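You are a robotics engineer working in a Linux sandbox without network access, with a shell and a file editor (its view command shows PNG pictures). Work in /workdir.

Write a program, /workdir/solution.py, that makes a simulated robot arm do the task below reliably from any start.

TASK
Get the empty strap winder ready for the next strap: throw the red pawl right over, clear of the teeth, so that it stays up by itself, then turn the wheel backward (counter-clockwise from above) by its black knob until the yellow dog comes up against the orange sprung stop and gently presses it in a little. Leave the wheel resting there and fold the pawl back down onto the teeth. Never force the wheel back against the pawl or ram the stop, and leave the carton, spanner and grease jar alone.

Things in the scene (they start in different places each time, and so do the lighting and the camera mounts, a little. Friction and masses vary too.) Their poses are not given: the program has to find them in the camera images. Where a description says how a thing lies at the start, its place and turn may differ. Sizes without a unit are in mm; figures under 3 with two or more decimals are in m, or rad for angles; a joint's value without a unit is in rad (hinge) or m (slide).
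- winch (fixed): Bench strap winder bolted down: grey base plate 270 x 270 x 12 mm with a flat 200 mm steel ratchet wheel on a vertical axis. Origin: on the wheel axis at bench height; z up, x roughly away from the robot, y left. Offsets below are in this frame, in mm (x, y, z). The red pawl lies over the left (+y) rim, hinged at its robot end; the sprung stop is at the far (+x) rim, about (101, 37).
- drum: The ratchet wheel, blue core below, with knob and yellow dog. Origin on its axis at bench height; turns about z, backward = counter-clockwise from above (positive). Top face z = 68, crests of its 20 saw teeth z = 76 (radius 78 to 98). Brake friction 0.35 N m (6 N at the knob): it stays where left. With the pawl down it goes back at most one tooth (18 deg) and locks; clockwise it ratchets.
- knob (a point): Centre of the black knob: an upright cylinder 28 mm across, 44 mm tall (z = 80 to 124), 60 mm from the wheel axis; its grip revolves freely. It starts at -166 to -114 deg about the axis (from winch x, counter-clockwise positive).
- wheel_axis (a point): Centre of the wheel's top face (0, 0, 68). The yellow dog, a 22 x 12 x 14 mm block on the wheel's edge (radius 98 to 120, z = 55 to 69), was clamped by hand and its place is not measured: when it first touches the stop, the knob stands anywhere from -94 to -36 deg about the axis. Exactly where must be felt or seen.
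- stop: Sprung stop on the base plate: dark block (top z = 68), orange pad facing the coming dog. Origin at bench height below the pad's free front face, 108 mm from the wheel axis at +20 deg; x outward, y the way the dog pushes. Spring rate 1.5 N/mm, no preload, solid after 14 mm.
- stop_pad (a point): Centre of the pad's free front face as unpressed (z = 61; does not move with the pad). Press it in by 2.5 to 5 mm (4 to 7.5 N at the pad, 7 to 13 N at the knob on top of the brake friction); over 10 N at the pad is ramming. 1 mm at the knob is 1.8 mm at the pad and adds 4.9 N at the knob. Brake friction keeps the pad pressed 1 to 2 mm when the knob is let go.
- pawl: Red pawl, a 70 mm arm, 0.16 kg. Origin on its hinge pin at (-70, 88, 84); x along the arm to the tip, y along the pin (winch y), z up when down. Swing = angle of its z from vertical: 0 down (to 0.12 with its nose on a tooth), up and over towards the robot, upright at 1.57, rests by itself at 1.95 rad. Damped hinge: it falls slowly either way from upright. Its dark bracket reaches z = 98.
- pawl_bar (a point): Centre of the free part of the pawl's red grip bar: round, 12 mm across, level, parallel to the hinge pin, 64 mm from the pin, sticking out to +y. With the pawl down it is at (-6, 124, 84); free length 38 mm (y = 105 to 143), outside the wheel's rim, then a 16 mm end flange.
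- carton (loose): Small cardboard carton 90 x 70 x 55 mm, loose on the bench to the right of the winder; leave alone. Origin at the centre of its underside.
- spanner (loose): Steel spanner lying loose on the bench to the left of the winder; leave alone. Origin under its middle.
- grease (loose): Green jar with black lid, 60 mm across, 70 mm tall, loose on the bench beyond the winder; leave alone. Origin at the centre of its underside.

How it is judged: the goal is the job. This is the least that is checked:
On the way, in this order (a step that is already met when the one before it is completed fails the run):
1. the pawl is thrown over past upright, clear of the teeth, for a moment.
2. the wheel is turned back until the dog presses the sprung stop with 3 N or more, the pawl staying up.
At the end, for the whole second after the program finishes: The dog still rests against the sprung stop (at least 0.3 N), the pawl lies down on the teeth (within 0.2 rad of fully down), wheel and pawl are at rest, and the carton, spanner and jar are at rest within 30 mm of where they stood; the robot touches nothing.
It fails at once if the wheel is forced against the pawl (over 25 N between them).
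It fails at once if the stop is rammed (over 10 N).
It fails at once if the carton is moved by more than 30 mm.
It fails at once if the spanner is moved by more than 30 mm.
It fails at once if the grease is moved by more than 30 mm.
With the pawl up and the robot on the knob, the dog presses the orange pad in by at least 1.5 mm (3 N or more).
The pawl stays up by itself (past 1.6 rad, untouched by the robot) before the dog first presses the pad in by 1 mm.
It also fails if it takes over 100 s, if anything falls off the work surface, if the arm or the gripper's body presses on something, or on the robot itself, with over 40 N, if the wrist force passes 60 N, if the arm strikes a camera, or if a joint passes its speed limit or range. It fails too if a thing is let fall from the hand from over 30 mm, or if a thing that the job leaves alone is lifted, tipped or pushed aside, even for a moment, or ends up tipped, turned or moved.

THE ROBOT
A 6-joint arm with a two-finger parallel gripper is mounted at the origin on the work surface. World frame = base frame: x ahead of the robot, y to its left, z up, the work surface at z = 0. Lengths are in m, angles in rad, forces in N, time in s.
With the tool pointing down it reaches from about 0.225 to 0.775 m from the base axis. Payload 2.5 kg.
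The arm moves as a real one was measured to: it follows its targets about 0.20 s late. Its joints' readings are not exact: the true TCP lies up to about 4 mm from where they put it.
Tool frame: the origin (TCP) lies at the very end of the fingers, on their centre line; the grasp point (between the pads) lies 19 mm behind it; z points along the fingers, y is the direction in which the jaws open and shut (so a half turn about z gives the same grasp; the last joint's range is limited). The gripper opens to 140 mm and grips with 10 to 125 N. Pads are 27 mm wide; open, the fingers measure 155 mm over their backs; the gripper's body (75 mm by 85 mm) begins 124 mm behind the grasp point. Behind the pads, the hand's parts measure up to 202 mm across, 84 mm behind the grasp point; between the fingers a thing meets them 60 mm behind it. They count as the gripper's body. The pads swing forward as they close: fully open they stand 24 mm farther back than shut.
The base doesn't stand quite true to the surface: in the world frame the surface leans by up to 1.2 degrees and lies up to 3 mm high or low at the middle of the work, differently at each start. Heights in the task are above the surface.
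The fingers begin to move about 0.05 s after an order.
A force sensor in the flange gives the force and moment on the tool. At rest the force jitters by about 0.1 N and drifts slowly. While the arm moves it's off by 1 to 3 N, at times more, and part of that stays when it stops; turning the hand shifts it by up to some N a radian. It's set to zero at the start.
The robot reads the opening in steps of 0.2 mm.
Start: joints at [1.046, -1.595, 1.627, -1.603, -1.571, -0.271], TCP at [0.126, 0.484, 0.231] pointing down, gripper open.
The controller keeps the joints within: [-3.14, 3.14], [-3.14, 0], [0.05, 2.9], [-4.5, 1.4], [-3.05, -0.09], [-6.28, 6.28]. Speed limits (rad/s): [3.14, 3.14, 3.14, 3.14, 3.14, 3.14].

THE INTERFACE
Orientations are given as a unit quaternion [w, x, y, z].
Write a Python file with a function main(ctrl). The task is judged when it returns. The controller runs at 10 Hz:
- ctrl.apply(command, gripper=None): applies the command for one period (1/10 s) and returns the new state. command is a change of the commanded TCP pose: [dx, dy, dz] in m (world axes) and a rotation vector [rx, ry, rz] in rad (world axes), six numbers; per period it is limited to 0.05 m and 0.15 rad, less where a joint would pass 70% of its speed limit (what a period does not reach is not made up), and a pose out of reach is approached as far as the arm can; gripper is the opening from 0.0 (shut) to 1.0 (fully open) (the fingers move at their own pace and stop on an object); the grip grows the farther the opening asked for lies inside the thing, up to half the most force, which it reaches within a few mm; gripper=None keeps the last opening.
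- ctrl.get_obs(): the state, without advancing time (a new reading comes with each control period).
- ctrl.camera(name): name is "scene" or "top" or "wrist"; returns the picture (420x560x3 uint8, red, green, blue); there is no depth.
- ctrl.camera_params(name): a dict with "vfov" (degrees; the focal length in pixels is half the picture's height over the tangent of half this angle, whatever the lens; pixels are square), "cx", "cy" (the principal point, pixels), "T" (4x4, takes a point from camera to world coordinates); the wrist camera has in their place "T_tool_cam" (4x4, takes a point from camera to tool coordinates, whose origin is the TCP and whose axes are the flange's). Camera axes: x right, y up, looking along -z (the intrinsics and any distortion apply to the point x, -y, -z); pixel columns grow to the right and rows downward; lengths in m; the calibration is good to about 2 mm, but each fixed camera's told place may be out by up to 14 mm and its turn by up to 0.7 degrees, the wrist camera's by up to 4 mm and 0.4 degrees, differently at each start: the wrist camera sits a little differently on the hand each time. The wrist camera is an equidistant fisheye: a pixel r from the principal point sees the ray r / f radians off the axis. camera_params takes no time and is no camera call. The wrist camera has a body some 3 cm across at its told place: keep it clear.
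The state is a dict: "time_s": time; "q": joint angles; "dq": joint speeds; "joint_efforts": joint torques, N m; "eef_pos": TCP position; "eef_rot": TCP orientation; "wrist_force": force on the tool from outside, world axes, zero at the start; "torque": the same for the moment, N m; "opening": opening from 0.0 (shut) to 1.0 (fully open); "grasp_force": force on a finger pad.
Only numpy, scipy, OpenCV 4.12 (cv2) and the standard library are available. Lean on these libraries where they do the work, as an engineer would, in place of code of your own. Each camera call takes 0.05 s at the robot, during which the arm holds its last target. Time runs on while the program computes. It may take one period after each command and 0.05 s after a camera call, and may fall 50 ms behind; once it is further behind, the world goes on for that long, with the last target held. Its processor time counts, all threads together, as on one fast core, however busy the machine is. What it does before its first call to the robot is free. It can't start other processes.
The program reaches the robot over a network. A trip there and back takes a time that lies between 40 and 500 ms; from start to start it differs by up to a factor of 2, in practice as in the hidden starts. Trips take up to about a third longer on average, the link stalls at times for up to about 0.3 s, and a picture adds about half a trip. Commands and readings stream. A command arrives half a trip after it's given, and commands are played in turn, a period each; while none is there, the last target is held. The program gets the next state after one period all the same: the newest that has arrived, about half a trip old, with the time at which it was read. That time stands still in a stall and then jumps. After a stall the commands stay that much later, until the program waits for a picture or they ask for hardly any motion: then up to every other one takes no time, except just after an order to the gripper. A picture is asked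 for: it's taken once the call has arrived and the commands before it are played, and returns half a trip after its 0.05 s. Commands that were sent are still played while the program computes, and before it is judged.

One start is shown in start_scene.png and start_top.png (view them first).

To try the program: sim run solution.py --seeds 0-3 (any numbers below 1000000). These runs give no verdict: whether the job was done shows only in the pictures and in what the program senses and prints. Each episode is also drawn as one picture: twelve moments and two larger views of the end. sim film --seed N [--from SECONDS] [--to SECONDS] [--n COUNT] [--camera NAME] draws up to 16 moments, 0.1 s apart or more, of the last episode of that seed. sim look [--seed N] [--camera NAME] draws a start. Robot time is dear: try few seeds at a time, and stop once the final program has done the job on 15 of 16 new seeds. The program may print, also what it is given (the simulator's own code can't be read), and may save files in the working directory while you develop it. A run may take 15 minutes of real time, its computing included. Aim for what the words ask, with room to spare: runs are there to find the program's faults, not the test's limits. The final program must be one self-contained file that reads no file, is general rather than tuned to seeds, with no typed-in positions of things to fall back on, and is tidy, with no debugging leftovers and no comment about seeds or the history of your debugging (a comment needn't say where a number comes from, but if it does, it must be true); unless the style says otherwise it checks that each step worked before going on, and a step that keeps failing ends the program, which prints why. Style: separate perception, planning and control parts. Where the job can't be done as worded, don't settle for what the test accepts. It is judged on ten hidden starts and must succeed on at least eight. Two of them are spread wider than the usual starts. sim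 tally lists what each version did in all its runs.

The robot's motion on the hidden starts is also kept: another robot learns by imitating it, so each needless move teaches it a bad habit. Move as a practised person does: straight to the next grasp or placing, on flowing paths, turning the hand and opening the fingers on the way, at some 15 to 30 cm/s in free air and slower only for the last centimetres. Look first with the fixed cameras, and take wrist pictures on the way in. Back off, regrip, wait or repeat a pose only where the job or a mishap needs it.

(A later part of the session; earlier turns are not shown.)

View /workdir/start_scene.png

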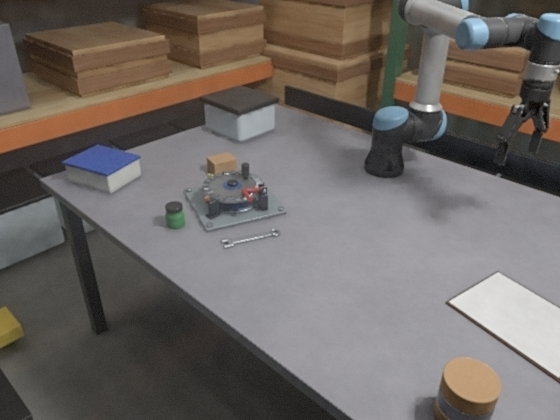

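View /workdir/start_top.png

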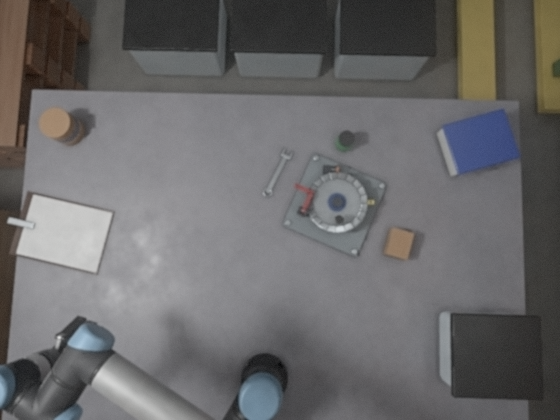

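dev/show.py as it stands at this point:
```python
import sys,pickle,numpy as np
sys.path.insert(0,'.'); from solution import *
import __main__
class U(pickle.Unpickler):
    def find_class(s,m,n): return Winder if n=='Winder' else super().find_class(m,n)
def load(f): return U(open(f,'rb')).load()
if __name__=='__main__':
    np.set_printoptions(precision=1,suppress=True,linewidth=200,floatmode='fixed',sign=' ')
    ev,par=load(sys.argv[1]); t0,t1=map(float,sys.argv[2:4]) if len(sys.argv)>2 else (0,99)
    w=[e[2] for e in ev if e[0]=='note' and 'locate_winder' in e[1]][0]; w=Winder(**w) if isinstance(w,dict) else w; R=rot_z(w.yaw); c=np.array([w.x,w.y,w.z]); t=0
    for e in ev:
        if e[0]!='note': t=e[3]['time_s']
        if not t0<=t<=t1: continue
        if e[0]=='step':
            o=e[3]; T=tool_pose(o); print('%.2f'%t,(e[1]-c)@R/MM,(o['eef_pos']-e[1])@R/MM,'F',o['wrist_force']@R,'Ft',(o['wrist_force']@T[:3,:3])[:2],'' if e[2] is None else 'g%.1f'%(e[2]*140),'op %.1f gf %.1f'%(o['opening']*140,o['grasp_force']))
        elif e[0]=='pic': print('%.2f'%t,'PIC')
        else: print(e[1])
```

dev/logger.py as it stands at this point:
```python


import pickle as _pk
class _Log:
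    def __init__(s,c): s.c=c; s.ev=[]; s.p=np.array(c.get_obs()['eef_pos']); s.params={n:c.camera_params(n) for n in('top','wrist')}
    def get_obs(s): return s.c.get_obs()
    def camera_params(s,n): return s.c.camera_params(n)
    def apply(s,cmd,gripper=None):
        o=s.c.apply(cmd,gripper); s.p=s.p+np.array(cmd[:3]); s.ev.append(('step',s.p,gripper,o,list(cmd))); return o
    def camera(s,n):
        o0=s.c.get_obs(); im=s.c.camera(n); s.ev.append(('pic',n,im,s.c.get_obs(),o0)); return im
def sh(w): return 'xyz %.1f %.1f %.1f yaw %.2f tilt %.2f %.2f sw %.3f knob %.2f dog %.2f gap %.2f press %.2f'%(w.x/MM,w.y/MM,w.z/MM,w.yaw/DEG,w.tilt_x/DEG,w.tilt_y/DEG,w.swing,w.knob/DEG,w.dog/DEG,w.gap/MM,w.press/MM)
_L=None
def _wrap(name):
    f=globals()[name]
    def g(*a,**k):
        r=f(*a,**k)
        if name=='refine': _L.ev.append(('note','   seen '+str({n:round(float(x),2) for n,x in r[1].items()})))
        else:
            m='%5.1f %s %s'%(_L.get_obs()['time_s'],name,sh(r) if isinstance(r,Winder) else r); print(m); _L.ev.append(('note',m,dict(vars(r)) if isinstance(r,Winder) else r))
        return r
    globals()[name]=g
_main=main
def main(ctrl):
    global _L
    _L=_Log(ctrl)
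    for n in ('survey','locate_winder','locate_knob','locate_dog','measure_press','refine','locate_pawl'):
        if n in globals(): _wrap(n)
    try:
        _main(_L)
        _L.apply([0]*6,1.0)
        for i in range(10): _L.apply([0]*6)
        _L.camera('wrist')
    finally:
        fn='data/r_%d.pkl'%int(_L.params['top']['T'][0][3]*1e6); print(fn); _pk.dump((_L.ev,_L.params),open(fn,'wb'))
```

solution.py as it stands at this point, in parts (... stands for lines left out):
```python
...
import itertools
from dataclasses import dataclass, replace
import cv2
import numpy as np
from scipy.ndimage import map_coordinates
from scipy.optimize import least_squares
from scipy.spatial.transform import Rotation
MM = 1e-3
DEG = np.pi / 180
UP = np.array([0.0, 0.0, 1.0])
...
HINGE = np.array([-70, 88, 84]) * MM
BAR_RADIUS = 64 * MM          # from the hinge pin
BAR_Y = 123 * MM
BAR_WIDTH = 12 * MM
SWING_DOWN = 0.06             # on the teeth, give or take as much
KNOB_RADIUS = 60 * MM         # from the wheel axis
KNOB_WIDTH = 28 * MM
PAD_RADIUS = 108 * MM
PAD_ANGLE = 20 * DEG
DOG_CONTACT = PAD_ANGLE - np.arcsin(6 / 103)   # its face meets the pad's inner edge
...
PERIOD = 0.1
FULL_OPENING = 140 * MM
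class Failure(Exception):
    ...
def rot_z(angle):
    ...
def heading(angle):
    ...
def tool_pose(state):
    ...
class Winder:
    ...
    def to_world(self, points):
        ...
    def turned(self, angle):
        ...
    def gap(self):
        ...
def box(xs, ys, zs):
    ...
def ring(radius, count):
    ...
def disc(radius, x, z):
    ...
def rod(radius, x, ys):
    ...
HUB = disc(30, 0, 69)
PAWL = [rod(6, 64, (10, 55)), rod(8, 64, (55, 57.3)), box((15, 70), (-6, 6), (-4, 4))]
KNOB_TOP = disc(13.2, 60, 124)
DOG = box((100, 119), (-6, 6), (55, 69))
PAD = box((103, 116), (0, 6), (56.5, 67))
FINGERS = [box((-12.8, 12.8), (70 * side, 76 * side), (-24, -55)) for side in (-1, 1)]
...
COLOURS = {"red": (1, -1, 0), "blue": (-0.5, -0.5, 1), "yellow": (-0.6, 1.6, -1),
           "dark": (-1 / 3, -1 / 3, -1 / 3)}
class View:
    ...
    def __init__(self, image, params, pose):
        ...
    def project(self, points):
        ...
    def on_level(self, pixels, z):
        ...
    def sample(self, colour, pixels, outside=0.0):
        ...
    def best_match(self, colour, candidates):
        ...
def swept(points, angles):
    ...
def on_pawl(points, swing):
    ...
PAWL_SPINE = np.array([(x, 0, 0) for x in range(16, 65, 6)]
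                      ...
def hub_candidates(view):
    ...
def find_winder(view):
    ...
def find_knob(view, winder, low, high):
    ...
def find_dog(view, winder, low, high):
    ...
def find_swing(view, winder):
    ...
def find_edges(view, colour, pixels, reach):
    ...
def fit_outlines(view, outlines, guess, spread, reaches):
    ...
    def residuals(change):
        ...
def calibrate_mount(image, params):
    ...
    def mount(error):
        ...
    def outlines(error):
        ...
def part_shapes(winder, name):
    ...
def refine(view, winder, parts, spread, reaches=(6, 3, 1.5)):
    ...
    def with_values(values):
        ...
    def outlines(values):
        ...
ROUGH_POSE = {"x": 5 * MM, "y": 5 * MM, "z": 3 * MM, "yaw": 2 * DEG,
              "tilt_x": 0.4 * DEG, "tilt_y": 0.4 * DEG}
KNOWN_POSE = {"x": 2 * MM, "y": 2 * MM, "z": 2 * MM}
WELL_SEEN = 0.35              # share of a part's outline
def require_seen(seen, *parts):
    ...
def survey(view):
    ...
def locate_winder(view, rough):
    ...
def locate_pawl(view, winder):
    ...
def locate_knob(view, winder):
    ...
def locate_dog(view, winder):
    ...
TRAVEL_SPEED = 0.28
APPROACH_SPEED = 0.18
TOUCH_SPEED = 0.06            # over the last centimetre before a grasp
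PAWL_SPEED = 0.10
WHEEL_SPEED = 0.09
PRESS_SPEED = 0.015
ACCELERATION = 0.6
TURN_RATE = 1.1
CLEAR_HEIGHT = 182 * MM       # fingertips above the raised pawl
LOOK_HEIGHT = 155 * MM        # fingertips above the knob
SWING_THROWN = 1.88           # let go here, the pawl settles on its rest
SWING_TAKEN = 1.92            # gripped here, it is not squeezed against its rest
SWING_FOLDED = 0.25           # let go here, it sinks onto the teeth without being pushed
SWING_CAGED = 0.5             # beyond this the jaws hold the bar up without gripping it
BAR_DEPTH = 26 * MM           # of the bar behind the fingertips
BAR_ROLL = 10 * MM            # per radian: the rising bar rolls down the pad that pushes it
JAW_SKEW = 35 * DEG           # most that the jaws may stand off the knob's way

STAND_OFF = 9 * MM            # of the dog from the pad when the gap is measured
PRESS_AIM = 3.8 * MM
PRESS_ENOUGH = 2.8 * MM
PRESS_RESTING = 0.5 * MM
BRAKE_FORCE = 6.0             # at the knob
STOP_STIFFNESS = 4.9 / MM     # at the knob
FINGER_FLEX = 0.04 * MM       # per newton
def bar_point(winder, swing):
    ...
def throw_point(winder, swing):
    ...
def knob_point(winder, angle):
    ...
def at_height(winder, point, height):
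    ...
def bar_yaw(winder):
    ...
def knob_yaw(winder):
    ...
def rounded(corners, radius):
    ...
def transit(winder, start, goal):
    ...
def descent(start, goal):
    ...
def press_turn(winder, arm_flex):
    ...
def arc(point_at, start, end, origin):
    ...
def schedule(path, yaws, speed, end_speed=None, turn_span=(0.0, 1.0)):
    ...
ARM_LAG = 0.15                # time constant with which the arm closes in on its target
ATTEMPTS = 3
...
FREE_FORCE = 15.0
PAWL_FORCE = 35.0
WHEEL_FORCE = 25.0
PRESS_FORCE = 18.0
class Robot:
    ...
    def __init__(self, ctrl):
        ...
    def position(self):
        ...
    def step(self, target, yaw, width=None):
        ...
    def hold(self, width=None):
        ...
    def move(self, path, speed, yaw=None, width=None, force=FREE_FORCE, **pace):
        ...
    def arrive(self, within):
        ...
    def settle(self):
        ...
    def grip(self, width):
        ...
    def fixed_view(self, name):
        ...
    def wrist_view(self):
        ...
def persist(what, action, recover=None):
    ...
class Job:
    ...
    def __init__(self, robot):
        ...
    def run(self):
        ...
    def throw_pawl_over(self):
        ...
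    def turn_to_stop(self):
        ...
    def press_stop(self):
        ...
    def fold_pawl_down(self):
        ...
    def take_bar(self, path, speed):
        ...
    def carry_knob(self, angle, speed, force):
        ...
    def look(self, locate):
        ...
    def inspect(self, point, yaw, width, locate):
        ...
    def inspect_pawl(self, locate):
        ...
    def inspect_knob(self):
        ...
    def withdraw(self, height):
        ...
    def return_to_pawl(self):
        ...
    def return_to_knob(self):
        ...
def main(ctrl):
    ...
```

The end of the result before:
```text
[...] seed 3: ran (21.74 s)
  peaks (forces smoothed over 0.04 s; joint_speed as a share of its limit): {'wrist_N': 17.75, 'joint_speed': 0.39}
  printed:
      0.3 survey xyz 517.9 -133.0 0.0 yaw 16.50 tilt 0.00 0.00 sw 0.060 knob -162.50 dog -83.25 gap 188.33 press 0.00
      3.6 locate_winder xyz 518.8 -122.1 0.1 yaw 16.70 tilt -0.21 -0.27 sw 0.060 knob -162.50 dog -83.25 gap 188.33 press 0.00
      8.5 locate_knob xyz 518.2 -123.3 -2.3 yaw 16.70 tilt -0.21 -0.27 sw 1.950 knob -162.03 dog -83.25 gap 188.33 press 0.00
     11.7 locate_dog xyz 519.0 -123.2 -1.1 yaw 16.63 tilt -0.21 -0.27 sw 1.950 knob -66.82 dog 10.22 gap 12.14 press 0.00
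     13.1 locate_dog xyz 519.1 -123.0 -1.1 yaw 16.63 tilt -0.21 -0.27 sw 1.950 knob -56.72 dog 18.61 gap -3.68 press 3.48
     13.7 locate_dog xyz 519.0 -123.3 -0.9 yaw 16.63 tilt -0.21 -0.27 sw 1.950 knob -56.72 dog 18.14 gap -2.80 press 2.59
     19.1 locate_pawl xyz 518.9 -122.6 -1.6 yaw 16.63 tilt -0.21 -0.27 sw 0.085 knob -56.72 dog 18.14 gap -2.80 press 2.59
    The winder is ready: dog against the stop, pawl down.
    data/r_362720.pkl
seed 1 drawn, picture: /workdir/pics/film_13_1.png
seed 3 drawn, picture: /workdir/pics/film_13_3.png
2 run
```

```bash
cd /workdir; python3 dev/show.py data/r_362720.pkl 4.6 14 | cut -c1-130; cat > dev/endpic.py <<'E'
import sys; sys.path.insert(0,'dev')
from show import *
out=[]
for f in sys.argv[1:]:
    ev,par=load(f); P=[e for e in ev if e[0]=='pic' and e[1]=='wrist']; M=calibrate_mount(P[0][2],par['wrist'])
    w=Winder(**[e[2] for e in ev if e[0]=='note' and len(e)>2][-1]); row=[]
    for e in P[3:6]+P[-1:]:
        v=View(e[2],par['wrist'],tool_pose(e[3])@M); u=v.project(w.to_world(np.array([.101,.037,.065]))).round().astype(int)
        row.append(cv2.resize(cv2.getRectSubPix(e[2],(70,70),(float(u[0]),float(u[1]))),None,fx=5,fy=5,interpolation=cv2.INTER_CUBIC))
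    x=locate_dog(v,w); print(f,'end gap %.2f press %.2f'%(x.gap/MM,x.press/MM))
    out.append(np.hstack(row))
cv2.imwrite('/tmp/a.png',np.vstack(out)[...,::-1])
E
python3 dev/endpic.py data/r_362720.pkl data/r_384713.pkl
```

View /tmp/a.png

```text
4.66 [ -6.4 123.4  61.2] [ 0.0 -0.2  9.1] F [-0.7  0.7 -0.3] Ft [ 0.7 -0.7]  op 42.0 gf 0.0
4.76 [ -6.4 123.4  61.2] [-0.0 -0.1  4.1] F [-0.8  1.0 -0.8] Ft [ 1.0 -0.8]  op 42.0 gf 0.0
4.86 [ -6.4 123.4  61.2] [-0.0 -0.0  1.6] F [-0.7  0.9 -0.1] Ft [ 0.9 -0.7] g11.0 op 42.0 gf 0.0
4.96 [ -6.4 123.4  61.2] [-0.0  0.0  0.6] F [-0.9  0.6 -0.2] Ft [ 0.6 -0.9]  op 34.0 gf 0.0
5.06 [ -6.4 123.4  61.2] [-0.0 -0.0  0.2] F [-7.2  0.2  2.2] Ft [ 0.2 -7.2]  op 11.7 gf 3.2
5.16 [ -6.6 123.4  63.9] [ 0.0 -0.1 -2.5] F [-4.5  1.2  4.2] Ft [ 1.2 -4.5]  op 11.3 gf 11.2
5.26 [ -7.9 123.5  71.5] [  1.3  -0.1 -10.1] F [-3.6  0.8  2.2] Ft [ 0.8 -3.6]  op 11.3 gf 11.0
5.36 [-10.5 123.5  80.6] [  3.6  -0.1 -18.1] F [-0.7 -0.6 -3.4] Ft [-0.6 -0.7]  op 11.3 gf 10.8
5.46 [-13.9 123.5  89.3] [  6.5  -0.1 -22.8] F [ 0.7 -0.5 -3.7] Ft [-0.5  0.7]  op 11.3 gf 10.7
5.56 [-18.3 123.6  97.6] [  9.6  -0.1 -24.2] F [ 2.2 -0.2 -3.6] Ft [-0.2  2.2] g14.0 op 11.3 gf 10.7
5.66 [-23.5 123.6 105.4] [ 12.4  -0.1 -24.0] F [ 1.1  0.5 -0.8] Ft [ 0.5  1.1]  op 13.9 gf 0.9
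5.76 [-29.7 123.6 112.4] [ 15.2  -0.2 -22.6] F [ 2.1  0.8 -0.6] Ft [ 0.8  2.1]  op 13.9 gf 1.2
5.86 [-36.6 123.7 118.7] [ 17.9  -0.2 -20.8] F [ 1.9  0.8 -0.7] Ft [ 0.8  1.9]  op 13.9 gf 1.3
5.96 [-44.3 123.7 124.1] [ 20.2  -0.2 -18.6] F [ 2.0  0.8 -0.2] Ft [ 0.8  2.0]  op 13.9 gf 1.1
6.06 [-52.6 123.7 128.5] [ 22.3  -0.1 -16.0] F [ 0.6  0.9  0.1] Ft [ 0.9  0.6]  op 13.9 gf 0.8
6.16 [-61.4 123.7 131.8] [ 24.0  -0.1 -13.2] F [ 0.3  0.3 -1.0] Ft [ 0.3  0.3]  op 13.9 gf 0.4
6.26 [-70.5 123.7 133.2] [25.4 -0.2 -9.3] F [ 0.5  1.2 -0.8] Ft [ 1.2  0.5]  op 13.9 gf 0.4
6.36 [-79.8 123.7 132.4] [26.5 -0.2 -4.3] F [ 0.4  1.1 -1.1] Ft [ 1.1  0.4]  op 13.9 gf 0.3
6.46 [-87.4 123.7 130.8] [25.3 -0.1  0.1] F [ 0.5  0.7 -0.1] Ft [ 0.7  0.5]  op 13.9 gf 0.4
6.56 [-90.0 123.7 130.1] [19.0 -0.2  2.1] F [-0.0  0.7  0.7] Ft [ 0.7 -0.0]  op 13.9 gf 0.3
6.66 [-90.0 123.7 132.8] [10.6 -0.2 -1.0] F [-0.6  1.1 -0.0] Ft [ 1.1 -0.6] g56.0 op 13.9 gf 0.2
6.76 [-90.0 123.7 140.9] [ 4.8 -0.1 -9.8] F [-0.5  0.8 -0.5] Ft [ 0.8 -0.5]  op 21.9 gf 0.0
6.86 [-90.0 123.7 154.3] [  1.8  -0.0 -22.5] F [-0.9  0.9 -1.1] Ft [ 0.9 -0.9]  op 46.8 gf 0.0
6.96 [-89.4 121.0 168.6] [  0.0   2.7 -32.5] F [-0.8  0.9 -1.1] Ft [ 0.9 -0.8]  op 55.9 gf 0.0
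7.06 [-87.3 111.9 177.6] [ -2.4  11.7 -32.8] F [-0.5  0.5 -0.8] Ft [ 0.5 -0.5]  op 55.9 gf 0.0
7.16 [-83.5  95.5 181.8] [ -5.8  26.6 -25.4] F [-0.9  1.0 -0.4] Ft [ 1.0 -0.9]  op 55.9 gf 0.0
7.26 [-79.6  78.6 182.0] [ -8.5  38.5 -14.6] F [-1.0  1.4 -0.3] Ft [ 1.4 -1.0]  op 55.9 gf 0.0
7.36 [-76.2  63.5 182.0] [-9.5 43.3 -6.6] F [-1.1  1.2 -0.1] Ft [ 1.1 -1.1]  op 55.9 gf 0.0
7.46 [-72.7  48.4 182.0] [-9.8 44.5 -2.5] F [-0.7  0.9  0.0] Ft [ 0.8 -0.8]  op 55.9 gf 0.0
7.56 [-68.8  31.6 182.0] [-10.3  46.3  -0.8] F [-0.1 -0.0 -0.4] Ft [-0.0 -0.1]  op 55.9 gf 0.0
7.66 [-64.1  11.2 181.9] [-11.4  51.5  -0.1] F [-1.1  0.3 -0.4] Ft [-0.1 -1.1]  op 55.9 gf 0.0
7.76 [-60.3  -5.4 179.8] [-11.6  52.2   2.3] F [-0.8  0.6 -0.2] Ft [ 0.2 -1.0]  op 55.9 gf 0.0
7.86 [-58.0 -15.4 174.4] [-9.8 44.5  7.8] F [-0.8 -0.5  0.0] Ft [-0.8 -0.5]  op 55.9 gf 0.0
7.96 [-57.5 -17.6 165.8] [-6.2 29.1 15.4] F [-0.3 -0.4  0.4] Ft [-0.5 -0.0]  op 55.9 gf 0.0
8.06 [-57.5 -17.6 157.7] [-3.1 14.9 20.3] F [ 0.3 -1.2  0.2] Ft [-0.8  0.9]  op 55.9 gf 0.0
8.16 [-57.5 -17.6 155.0] [-1.3  6.3 17.1] F [-0.1 -0.9 -0.3] Ft [-0.7  0.5]  op 55.9 gf 0.0
8.26 [-57.5 -17.6 155.0] [-0.5  2.4 10.0] F [-0.5  0.1 -0.1] Ft [-0.3 -0.5]  op 55.9 gf 0.0
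8.47 PIC
   seen {'hub': 1.0, 'pawl': 0.67, 'knob': 0.94}
  8.5 locate_knob xyz 518.2 -123.3 -2.3 yaw 16.70 tilt -0.21 -0.27 sw 1.950 knob -162.03 dog -83.25 gap 188.33 press 0.00
8.57 [-57.6 -17.8 152.4] [ 0.1  0.3  3.3] F [-0.0 -0.2 -0.5] Ft [-0.1  0.1]  op 55.9 gf 0.0
8.67 [-57.9 -18.3 144.5] [  0.4   0.7  10.6] F [-0.0 -0.2  0.1] Ft [-0.1  0.1]  op 55.9 gf 0.0
8.77 [-58.2 -18.8 131.2] [  0.6   1.0  22.3] F [-0.0  0.1  0.3] Ft [ 0.0 -0.1]  op 55.9 gf 0.0
8.87 [-58.3 -19.1 114.9] [  0.7   0.9  33.9] F [-0.4 -0.3  0.2] Ft [-0.5 -0.2]  op 55.9 gf 0.0
8.97 [-58.3 -19.1 102.8] [  0.5   0.4  36.8] F [ 0.6 -0.7  0.0] Ft [-0.2  0.9]  op 55.9 gf 0.0
9.07 [-58.3 -19.1  95.8] [  0.4   0.0  31.2] F [ 0.5  0.1 -0.1] Ft [ 0.4  0.3]  op 55.9 gf 0.0
9.17 [-58.3 -19.1  90.2] [ 0.2 -0.1 23.9] F [ 0.3 -0.2 -0.1] Ft [ 0.0  0.4]  op 55.9 gf 0.0
9.27 [-58.3 -19.1  87.5] [ 0.1 -0.0 16.4] F [-0.4 -0.1 -0.5] Ft [-0.3 -0.2]  op 55.9 gf 0.0
9.37 [-58.3 -19.1  87.5] [ 0.0 -0.0  8.9] F [-0.4 -0.1 -0.5] Ft [-0.3 -0.2]  op 55.9 gf 0.0
9.47 [-58.3 -19.1  87.5] [-0.0 -0.0  3.9] F [-0.2 -0.4 -0.2] Ft [-0.4  0.1] g29.0 op 55.9 gf 0.0
9.57 [-57.4 -21.6  87.6] [-0.9  2.5  1.5] F [ 0.1 -0.6  0.1] Ft [-0.4  0.4]  op 46.2 gf 0.0
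9.67 [-54.3 -28.5  87.6] [-4.0  9.4  0.5] F [ 0.0 -0.2  0.0] Ft [-0.1  0.1]  op 29.1 gf 0.0
9.77 [-49.8 -35.7  87.6] [-8.2 15.6  0.1] F [-7.3  6.4  9.3] Ft [ 0.7 -9.7]  op 29.1 gf 4.9
9.87 [-44.5 -42.1  87.7] [-12.4  18.4  -0.0] F [-10.4   6.9   9.9] Ft [ -0.6 -12.4]  op 29.1 gf 6.0
9.97 [-39.3 -46.9  87.7] [-14.4  17.4   0.0] F [-8.0  3.8  6.8] Ft [-1.3 -8.7]  op 29.1 gf 4.4
10.07 [-34.1 -50.7  87.8] [-15.3  14.8   0.1] F [-7.1  4.1  7.1] Ft [-0.0 -8.2]  op 29.1 gf 4.0
10.17 [-28.8 -53.8  87.8] [-15.6  12.1   0.2] F [-6.9  3.0  7.2] Ft [-0.1 -7.5]  op 29.1 gf 3.6
10.27 [-23.2 -56.3  87.8] [-16.1   9.7   0.2] F [-7.0  1.9  8.3] Ft [-0.5 -7.2]  op 29.1 gf 3.6
10.37 [-17.4 -58.3  87.9] [-16.7   7.8   0.2] F [-7.7  3.1  6.5] Ft [ 1.2 -8.2]  op 29.1 gf 3.3
10.47 [-11.1 -59.7  87.9] [-17.7   5.9   0.3] F [-8.1  1.9  7.4] Ft [ 0.9 -8.3]  op 29.1 gf 3.6
10.57 [ -4.0 -60.5  87.9] [-19.2   4.0   0.4] F [-8.0  1.6  8.2] Ft [ 1.3 -8.1]  op 29.1 gf 3.6
10.67 [  4.2 -60.3  88.0] [-21.5   1.8   0.4] F [-8.7  0.3  7.3] Ft [ 1.0 -8.7]  op 29.1 gf 3.7
10.77 [ 12.6 -58.9  88.0] [-23.5  -1.1   0.5] F [-9.4 -0.2  8.2] Ft [ 1.4 -9.3]  op 29.1 gf 3.9
10.87 [ 19.9 -56.7  88.0] [-23.4  -4.2   0.6] F [-9.4 -2.0  8.7] Ft [ 0.7 -9.6]  op 29.1 gf 4.1
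10.97 [ 22.4 -55.7  88.0] [-18.0  -4.9   0.6] F [-8.5 -2.6  8.0] Ft [ 0.7 -8.9]  op 29.1 gf 3.9
11.07 [ 22.4 -55.7  88.0] [-10.3  -3.6   0.6] F [-6.3 -1.9  5.7] Ft [ 0.9 -6.6]  op 29.1 gf 2.9
11.17 [ 22.4 -55.7  88.0] [-4.7 -1.9  0.4] F [-5.0 -1.2  4.0] Ft [ 1.2 -5.0]  op 29.1 gf 2.1
11.27 [ 22.4 -55.7  88.0] [-2.0 -1.1  0.4] F [-6.2 -1.7  4.7] Ft [ 1.3 -6.3]  op 29.1 gf 2.5
11.37 [ 22.4 -55.7  88.0] [-1.0 -0.9  0.4] F [-6.7 -1.9  5.5] Ft [ 1.4 -6.8]  op 29.1 gf 2.9
11.47 [ 22.4 -55.7  88.0] [-0.6 -0.8  0.4] F [-7.1 -2.0  5.1] Ft [ 1.6 -7.2]  op 29.1 gf 3.0
11.68 PIC
   seen {'hub': 1.0, 'pad': 0.86, 'dog': 0.71}
 11.7 locate_dog xyz 519.0 -123.2 -1.1 yaw 16.63 tilt -0.21 -0.27 sw 1.950 knob -66.82 dog 10.22 gap 12.14 press 0.00
11.78 [ 23.4 -55.3  88.0] [-1.5 -1.3  0.4] F [-7.2 -2.1  5.1] Ft [ 1.5 -7.3]  op 29.1 gf 3.0
11.88 [ 24.7 -54.7  88.0] [-2.7 -1.8  0.5] F [-7.7 -2.4  5.3] Ft [ 1.5 -7.9]  op 29.1 gf 3.2
11.97 [ 25.9 -54.1  88.0] [-3.5 -2.3  0.4] F [-7.7 -2.6  5.1] Ft [ 1.3 -8.0]  op 29.1 gf 3.4
12.07 [ 27.1 -53.4  88.0] [-3.7 -2.5  0.4] F [-7.4 -2.9  5.3] Ft [ 0.9 -7.9]  op 29.1 gf 3.2
12.18 [ 28.3 -52.8  88.0] [-3.8 -2.6  0.5] F [-7.0 -2.5  5.9] Ft [ 1.0 -7.3]  op 29.1 gf 3.2
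12.28 [ 29.5 -52.1  88.0] [-3.8 -2.7  0.5] F [-7.1 -2.5  6.0] Ft [ 1.1 -7.5]  op 29.1 gf 3.2
12.38 [ 30.7 -51.4  88.0] [-3.8 -2.9  0.5] F [-7.5 -2.5  6.2] Ft [ 1.3 -7.8]  op 29.1 gf 3.1
12.47 [ 31.7 -50.7  88.0] [-3.6 -2.8  0.5] F [-7.6 -2.7  6.2] Ft [ 1.1 -8.0]  op 29.1 gf 3.2
12.57 [ 31.7 -50.7  88.0] [-2.7 -2.4  0.6] F [-10.8  -4.2   7.7] Ft [  1.3 -11.5]  op 29.1 gf 5.3
12.68 [ 31.7 -50.7  88.0] [-1.9 -2.0  0.6] F [-12.8  -5.3   8.0] Ft [  1.2 -13.8]  op 29.1 gf 6.4
12.78 [ 31.7 -50.7  88.0] [-1.5 -1.8  0.6] F [-14.4  -6.2   8.5] Ft [  1.2 -15.7]  op 29.1 gf 7.2
12.88 [ 31.7 -50.7  88.0] [-1.4 -1.7  0.6] F [-15.1  -6.2   8.6] Ft [  1.5 -16.3]  op 29.1 gf 7.5
13.07 PIC
   seen {'hub': 1.0, 'pad': 0.86, 'dog': 0.72}
 13.1 locate_dog xyz 519.1 -123.0 -1.1 yaw 16.63 tilt -0.21 -0.27 sw 1.950 knob -56.72 dog 18.61 gap -3.68 press 3.48
13.18 [ 31.7 -50.7  88.0] [-1.3 -1.7  0.6] F [-15.2  -6.4   8.7] Ft [  1.4 -16.5] g30.5 op 29.1 gf 7.7
13.28 [ 31.7 -50.7  88.0] [-0.9 -1.3  0.5] F [-12.0  -4.9   7.0] Ft [  1.3 -12.9] g32.0 op 30.4 gf 5.5
13.38 [ 31.7 -50.7  88.0] [-0.5 -0.9  0.5] F [-7.6 -2.8  5.6] Ft [ 1.0 -8.0] g34.0 op 32.0 gf 3.5
13.47 [ 31.7 -50.7  88.0] [-0.2 -0.4  0.3] F [-5.0 -1.2  2.9] Ft [ 1.3 -5.0] g44.0 op 34.0 gf 1.9
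13.68 PIC
   seen {'hub': 1.0, 'pad': 0.92, 'dog': 0.75}
 13.7 locate_dog xyz 519.0 -123.3 -0.9 yaw 16.63 tilt -0.21 -0.27 sw 1.950 knob -56.72 dog 18.14 gap -2.80 press 2.59
13.78 [ 31.7 -50.7  90.9] [ 0.0 -0.0 -2.8] F [-1.8  0.5 -0.5] Ft [ 1.3 -1.3] g42.0 op 44.0 gf 0.0
13.88 [ 31.7 -50.7  99.2] [ -0.0   0.0 -11.0] F [-1.7  0.8 -0.7] Ft [ 1.5 -1.1]  op 42.0 gf 0.0
13.98 [ 31.7 -50.7 113.1] [ -0.1   0.1 -23.4] F [-2.0  1.0 -1.0] Ft [ 1.8 -1.3]  op 42.0 gf 0.0
data/r_362720.pkl end gap -1.60 press 0.23
data/r_384713.pkl end gap -2.81 press 1.48
```

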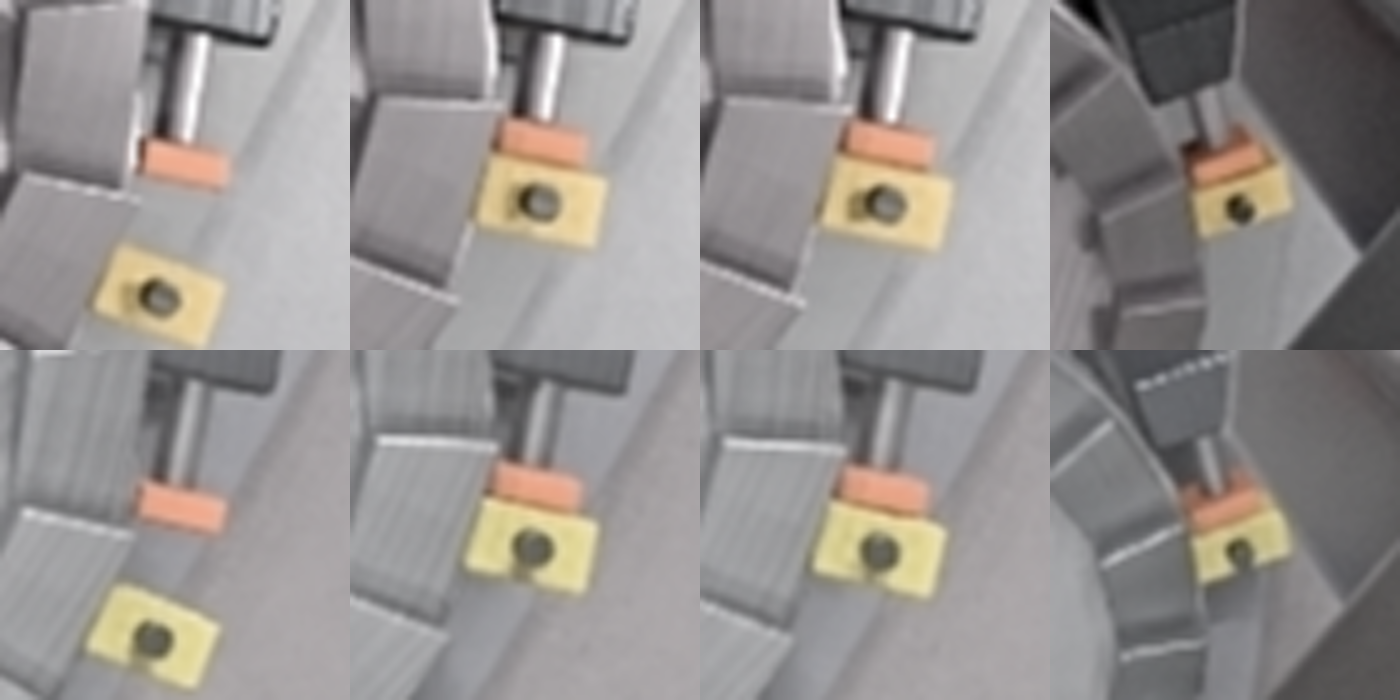

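```bash
cd /workdir; sed -i 's/^STAND_OFF = 9 \* MM  /STAND_OFF = 7 * MM  /' solution.py
python3 - <<'E'
l=open('dev/logger.py').read()
a=l.index("        _L.apply([0]*6,1.0)"); b=l.index("    finally:")
l=l[:a]+"""        j=_J[0]; r=j.robot; w=j.winder; print('done at',r.state['time_s'])
        r.move(np.array([r.target,at_height(w,knob_point(w,w.knob),.14)+.01*UP]),.2,knob_yaw(w),.03); r.settle(); locate_dog(r.wrist_view(),w)
"""+l[b:]
l=l.replace("_main=main\n","_main=main\n_J=[]\n_run=Job.run\ndef _r(s): _J.append(s); _run(s)\nJob.run=_r\n")
open('dev/logger.py','w').write(l)
E
cat solution.py dev/logger.py > dev/run.py; sim run dev/run.py --seeds 5-9
```

```bash
cd /workdir; mkdir -p data/looks; for s in $(seq 2 25); do cp pics/look_$((s+1)).png data/looks/$s.png; done; for s in $(seq 26 90); do f=$(sim look --seed $s --camera top | sed 's/picture: //'); mv $f data/looks/$s.png; done
cat > dev/t5.py <<'E'
import sys,glob,pickle; sys.path.insert(0,'.')
from solution import *
p=pickle.load(open('data/p0_388793.pkl','rb'))['top'][1]
rows=[];ims=[]
for s in range(2,91):
    im=cv2.imread('data/looks/%d.png'%s)[...,::-1].copy(); v=View(im,p,p['T']); w=survey(v)
    red=v.best_match('red',[w.to_world(on_pawl(PAWL_SPINE,.06))])[1]
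    A=np.arange(-140,15,.25)*DEG; sc=v.sample('yellow',v.project(w.to_world(swept(box((103,109,115),(-4,0,4),(67,)),A)))).mean(1)
    K=np.arange(-190,-90,.5)*DEG; kc=v.sample('dark',v.project(w.to_world(swept(box((52,60,68),(-8,0,8),(122,)),K)))).mean(1)
    sat=v.maps['blue']/(.1-v.maps['dark']); hs=map_coordinates(sat,v.project(w.to_world(disc(23,0,69))).T[::-1],order=1); ws=map_coordinates(sat,v.project(w.to_world(disc(42,0,69))).T[::-1],order=1)
    rows.append([w.x,w.y,w.yaw/DEG,w.knob/DEG,w.dog/DEG,(w.knob+DOG_CONTACT-w.dog)/DEG,red,sc.max(),sc[abs(A-w.dog)>.15].max(),kc.max()-kc[abs(K-w.knob)>.45].max(),np.median(hs),ws.max(),len(list(hub_candidates(v)))])
    u=v.project(w.to_world([0,0,.07])); c=cv2.resize(cv2.getRectSubPix(im,(100,100),tuple(map(float,u))),None,fx=1.6,fy=1.6)
    for P in ([.06*np.cos(w.knob),.06*np.sin(w.knob),.124],[.125*np.cos(w.dog),.125*np.sin(w.dog),.069],[-.006,.155,.088]):
        cv2.circle(c,tuple(((v.project(w.to_world(P))-u+50)*1.6).astype(int)),1,(0,255,0),-1)
    cv2.putText(c,str(s),(2,12),0,.4,(255,255,0)); ims.append(c)
np.set_printoptions(precision=3,suppress=True,linewidth=200); r=np.array(rows)
print('x y yaw knob dog contact red dog dog2 knobmargin hubsat wheelsat ncand'); print(r.min(0));print(np.median(r,0));print(r.max(0)); print(r.argmin(0)+2,r.argmax(0)+2)
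ims.append(0*c); cv2.imwrite('/tmp/a.png',np.vstack([np.hstack(ims[i*10:i*10+10]) for i in range(9)])[...,::-1])
E
python3 dev/t5.py
```

View /tmp/a.png

```text
seed 5: ran (21.07 s)
  peaks (forces smoothed over 0.04 s; joint_speed as a share of its limit): {'wrist_N': 20.77, 'joint_speed': 0.46}
  printed:
      0.3 survey xyz 481.2 75.4 0.0 yaw -10.50 tilt 0.00 0.00 sw 0.060 knob -158.00 dog -88.50 gap 198.22 press 0.00
      3.0 locate_winder xyz 482.7 75.5 1.4 yaw -10.21 tilt 0.17 0.03 sw 0.069 knob -158.00 dog -88.50 gap 198.22 press 0.00
      7.9 locate_knob xyz 483.1 76.4 2.8 yaw -10.21 tilt 0.17 0.03 sw 1.961 knob -163.12 dog -88.50 gap 198.22 press 0.00
     11.0 locate_dog xyz 483.3 75.6 3.2 yaw -10.21 tilt 0.17 0.03 sw 1.961 knob -61.66 dog 13.00 gap 6.90 press 0.00
     12.0 locate_dog xyz 483.5 75.7 3.4 yaw -10.21 tilt 0.17 0.03 sw 1.961 knob -54.46 dog 18.81 gap -4.05 press 3.86
     12.6 locate_dog xyz 483.2 75.6 3.3 yaw -10.21 tilt 0.17 0.03 sw 1.961 knob -54.46 dog 18.02 gap -2.57 press 2.46
     17.8 locate_pawl xyz 482.6 75.5 1.8 yaw -10.21 tilt 0.17 0.03 sw 0.084 knob -54.46 dog 18.02 gap -2.57 press 2.46
    The winder is ready: dog against the stop, pawl down.
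    done at 17.7667
     19.7 locate_dog xyz 483.5 75.6 3.1 yaw -10.21 tilt 0.17 0.03 sw 0.084 knob -54.46 dog 17.83 gap -2.20 press 2.07
    data/r_375532.pkl
seed 6: ran (22.54 s)
  peaks (forces smoothed over 0.04 s; joint_speed as a share of its limit): {'wrist_N': 16.79, 'joint_speed': 0.33}
  printed:
      0.5 survey xyz 506.2 -54.8 0.0 yaw 6.50 tilt 0.00 0.00 sw 0.060 knob -112.00 dog -25.75 gap 79.94 press 0.00
      3.6 locate_winder xyz 510.8 -50.3 4.4 yaw 6.26 tilt -0.04 0.01 sw 0.067 knob -112.00 dog -25.75 gap 79.94 press 0.00
      8.7 locate_knob xyz 511.1 -49.8 2.9 yaw 6.26 tilt -0.04 0.01 sw 1.946 knob -115.12 dog -25.75 gap 79.94 press 0.00
     11.2 locate_dog xyz 510.9 -50.2 3.9 yaw 6.25 tilt -0.04 0.01 sw 1.946 knob -76.42 dog 11.58 gap 9.57 press 0.00
     12.6 locate_dog xyz 511.0 -50.1 3.9 yaw 6.25 tilt -0.04 0.01 sw 1.946 knob -67.75 dog 18.76 gap -3.96 press 3.62
     13.2 locate_dog xyz 510.7 -50.4 3.6 yaw 6.25 tilt -0.04 0.01 sw 1.946 knob -67.75 dog 18.09 gap -2.69 press 2.53
     19.0 locate_pawl xyz 510.9 -50.3 2.7 yaw 6.25 tilt -0.04 0.01 sw 0.031 knob -67.75 dog 18.09 gap -2.69 press 2.53
    The winder is ready: dog against the stop, pawl down.
    done at 19.0083
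     21.2 locate_dog xyz 511.1 -50.3 3.2 yaw 6.25 tilt -0.04 0.01 sw 0.031 knob -67.75 dog 17.70 gap -1.97 press 1.87
    data/r_419109.pkl
seed 7: ran (21.28 s)
  peaks (forces smoothed over 0.04 s; joint_speed as a share of its limit): {'wrist_N': 19.32, 'joint_speed': 0.29}
  printed:
      0.3 survey xyz 592.2 65.6 0.0 yaw 7.50 tilt 0.00 0.00 sw 0.060 knob -151.00 dog -46.50 gap 119.05 press 0.00
      3.3 locate_winder xyz 594.3 66.3 3.5 yaw 7.79 tilt -0.03 -0.08 sw 0.076 knob -151.00 dog -46.50 gap 119.05 press 0.00
      7.9 locate_knob xyz 593.1 67.5 4.4 yaw 7.79 tilt -0.03 -0.08 sw 1.959 knob -151.10 dog -46.50 gap 119.05 press 0.00
     10.5 locate_dog xyz 593.3 67.4 5.8 yaw 7.64 tilt -0.03 -0.08 sw 1.959 knob -91.50 dog 11.20 gap 10.29 press 0.00
     12.1 locate_dog xyz 593.5 67.4 5.9 yaw 7.64 tilt -0.03 -0.08 sw 1.959 knob -82.87 dog 18.78 gap -4.00 press 3.85
     12.7 locate_dog xyz 593.3 67.2 6.1 yaw 7.64 tilt -0.03 -0.08 sw 1.959 knob -82.87 dog 17.93 gap -2.40 press 2.31
     17.8 locate_pawl xyz 593.9 66.5 3.2 yaw 7.64 tilt -0.03 -0.08 sw 0.101 knob -82.87 dog 17.93 gap -2.40 press 2.31
    The winder is ready: dog against the stop, pawl down.
    done at 17.8417
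     19.9 locate_dog xyz 593.8 67.2 5.9 yaw 7.64 tilt -0.03 -0.08 sw 0.101 knob -82.87 dog 17.91 gap -2.36 press 2.26
    data/r_342362.pkl
seed 8: ran (21.9 s)
  peaks (forces smoothed over 0.04 s; joint_speed as a share of its limit): {'wrist_N': 18.58, 'joint_speed': 0.44}
  printed:
      0.4 survey xyz 557.8 76.8 0.0 yaw -15.50 tilt 0.00 0.00 sw 0.060 knob -121.50 dog -45.00 gap 116.23 press 0.00
      3.4 locate_winder xyz 557.9 84.6 0.1 yaw -14.56 tilt -0.05 -0.01 sw 0.069 knob -121.50 dog -45.00 gap 116.23 press 0.00
      8.4 locate_knob xyz 558.3 85.1 0.1 yaw -14.56 tilt -0.05 -0.01 sw 1.939 knob -121.70 dog -45.00 gap 116.23 press 0.00
     11.1 locate_dog xyz 558.2 84.7 1.0 yaw -14.90 tilt -0.05 -0.01 sw 1.939 knob -63.42 dog 11.34 gap 10.02 press 0.00
     12.4 locate_dog xyz 558.3 84.8 1.1 yaw -14.90 tilt -0.05 -0.01 sw 1.939 knob -54.92 dog 18.71 gap -3.85 press 3.68
     13.0 locate_dog xyz 558.1 84.6 1.3 yaw -14.90 tilt -0.05 -0.01 sw 1.939 knob -54.92 dog 17.87 gap -2.28 press 2.25
     18.4 locate_pawl xyz 557.2 84.3 -0.3 yaw -14.90 tilt -0.05 -0.01 sw 0.064 knob -54.92 dog 17.87 gap -2.28 press 2.25
    The winder is ready: dog against the stop, pawl down.
    done at 18.4167
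     20.5 locate_dog xyz 558.6 84.8 0.7 yaw -14.90 tilt -0.05 -0.01 sw 0.064 knob -54.92 dog 17.86 gap -2.25 press 2.26
    data/r_406847.pkl
seed 9: ran (21.4 s)
  peaks (forces smoothed over 0.04 s; joint_speed as a share of its limit): {'wrist_N': 16.04, 'joint_speed': 0.37}
  printed:
      0.3 survey xyz 642.9 -62.9 0.0 yaw 24.00 tilt 0.00 0.00 sw 0.060 knob -129.00 dog -23.25 gap 75.23 press 0.00
      3.6 locate_winder xyz 631.3 -67.5 0.8 yaw 24.53 tilt -0.24 -0.07 sw 0.061 knob -129.00 dog -23.25 gap 75.23 press 0.00
      8.4 locate_knob xyz 631.3 -67.7 0.7 yaw 24.53 tilt -0.24 -0.07 sw 1.941 knob -129.16 dog -23.25 gap 75.23 press 0.00
     10.8 locate_dog xyz 631.0 -68.4 1.3 yaw 24.58 tilt -0.24 -0.07 sw 1.941 knob -93.02 dog 11.68 gap 9.40 press 0.00
     12.2 locate_dog xyz 631.1 -68.3 1.4 yaw 24.58 tilt -0.24 -0.07 sw 1.941 knob -84.54 dog 18.68 gap -3.80 press 3.53
     12.8 locate_dog xyz 630.9 -68.5 1.6 yaw 24.58 tilt -0.24 -0.07 sw 1.941 knob -84.54 dog 18.13 gap -2.77 press 2.64
     17.9 locate_pawl xyz 631.3 -67.6 0.8 yaw 24.58 tilt -0.24 -0.07 sw 0.029 knob -84.54 dog 18.13 gap -2.77 press 2.64
    The winder is ready: dog against the stop, pawl down.
    done at 17.95
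     20.1 locate_dog xyz 631.1 -68.3 1.0 yaw 24.58 tilt -0.24 -0.07 sw 0.029 knob -84.54 dog 17.88 gap -2.30 press 2.10
    data/r_399921.pkl
seed 5 drawn, picture: /workdir/pics/film_18_5.png
seed 6 drawn, picture: /workdir/pics/film_18_6.png
seed 7 drawn, picture: /workdir/pics/film_18_7.png
seed 8 drawn, picture: /workdir/pics/film_18_8.png
seed 9 drawn, picture: /workdir/pics/film_18_9.png
5 run
```

```text
Traceback (most recent call last):
  File "/workdir/dev/t5.py", line 6, in <module>
    im=cv2.imread('data/looks/%d.png'%s)[...,::-1].copy(); v=View(im,p,p['T']); w=survey(v)
                                                                                  ~~~~~~^^^
  File "/workdir/solution.py", line 340, in survey
    winder = find_winder(view)
  File "/workdir/solution.py", line 192, in find_winder
    raise Failure("no blue hub with a red pawl beside it in the picture")
solution.Failure: no blue hub with a red pawl beside it in the picture
```

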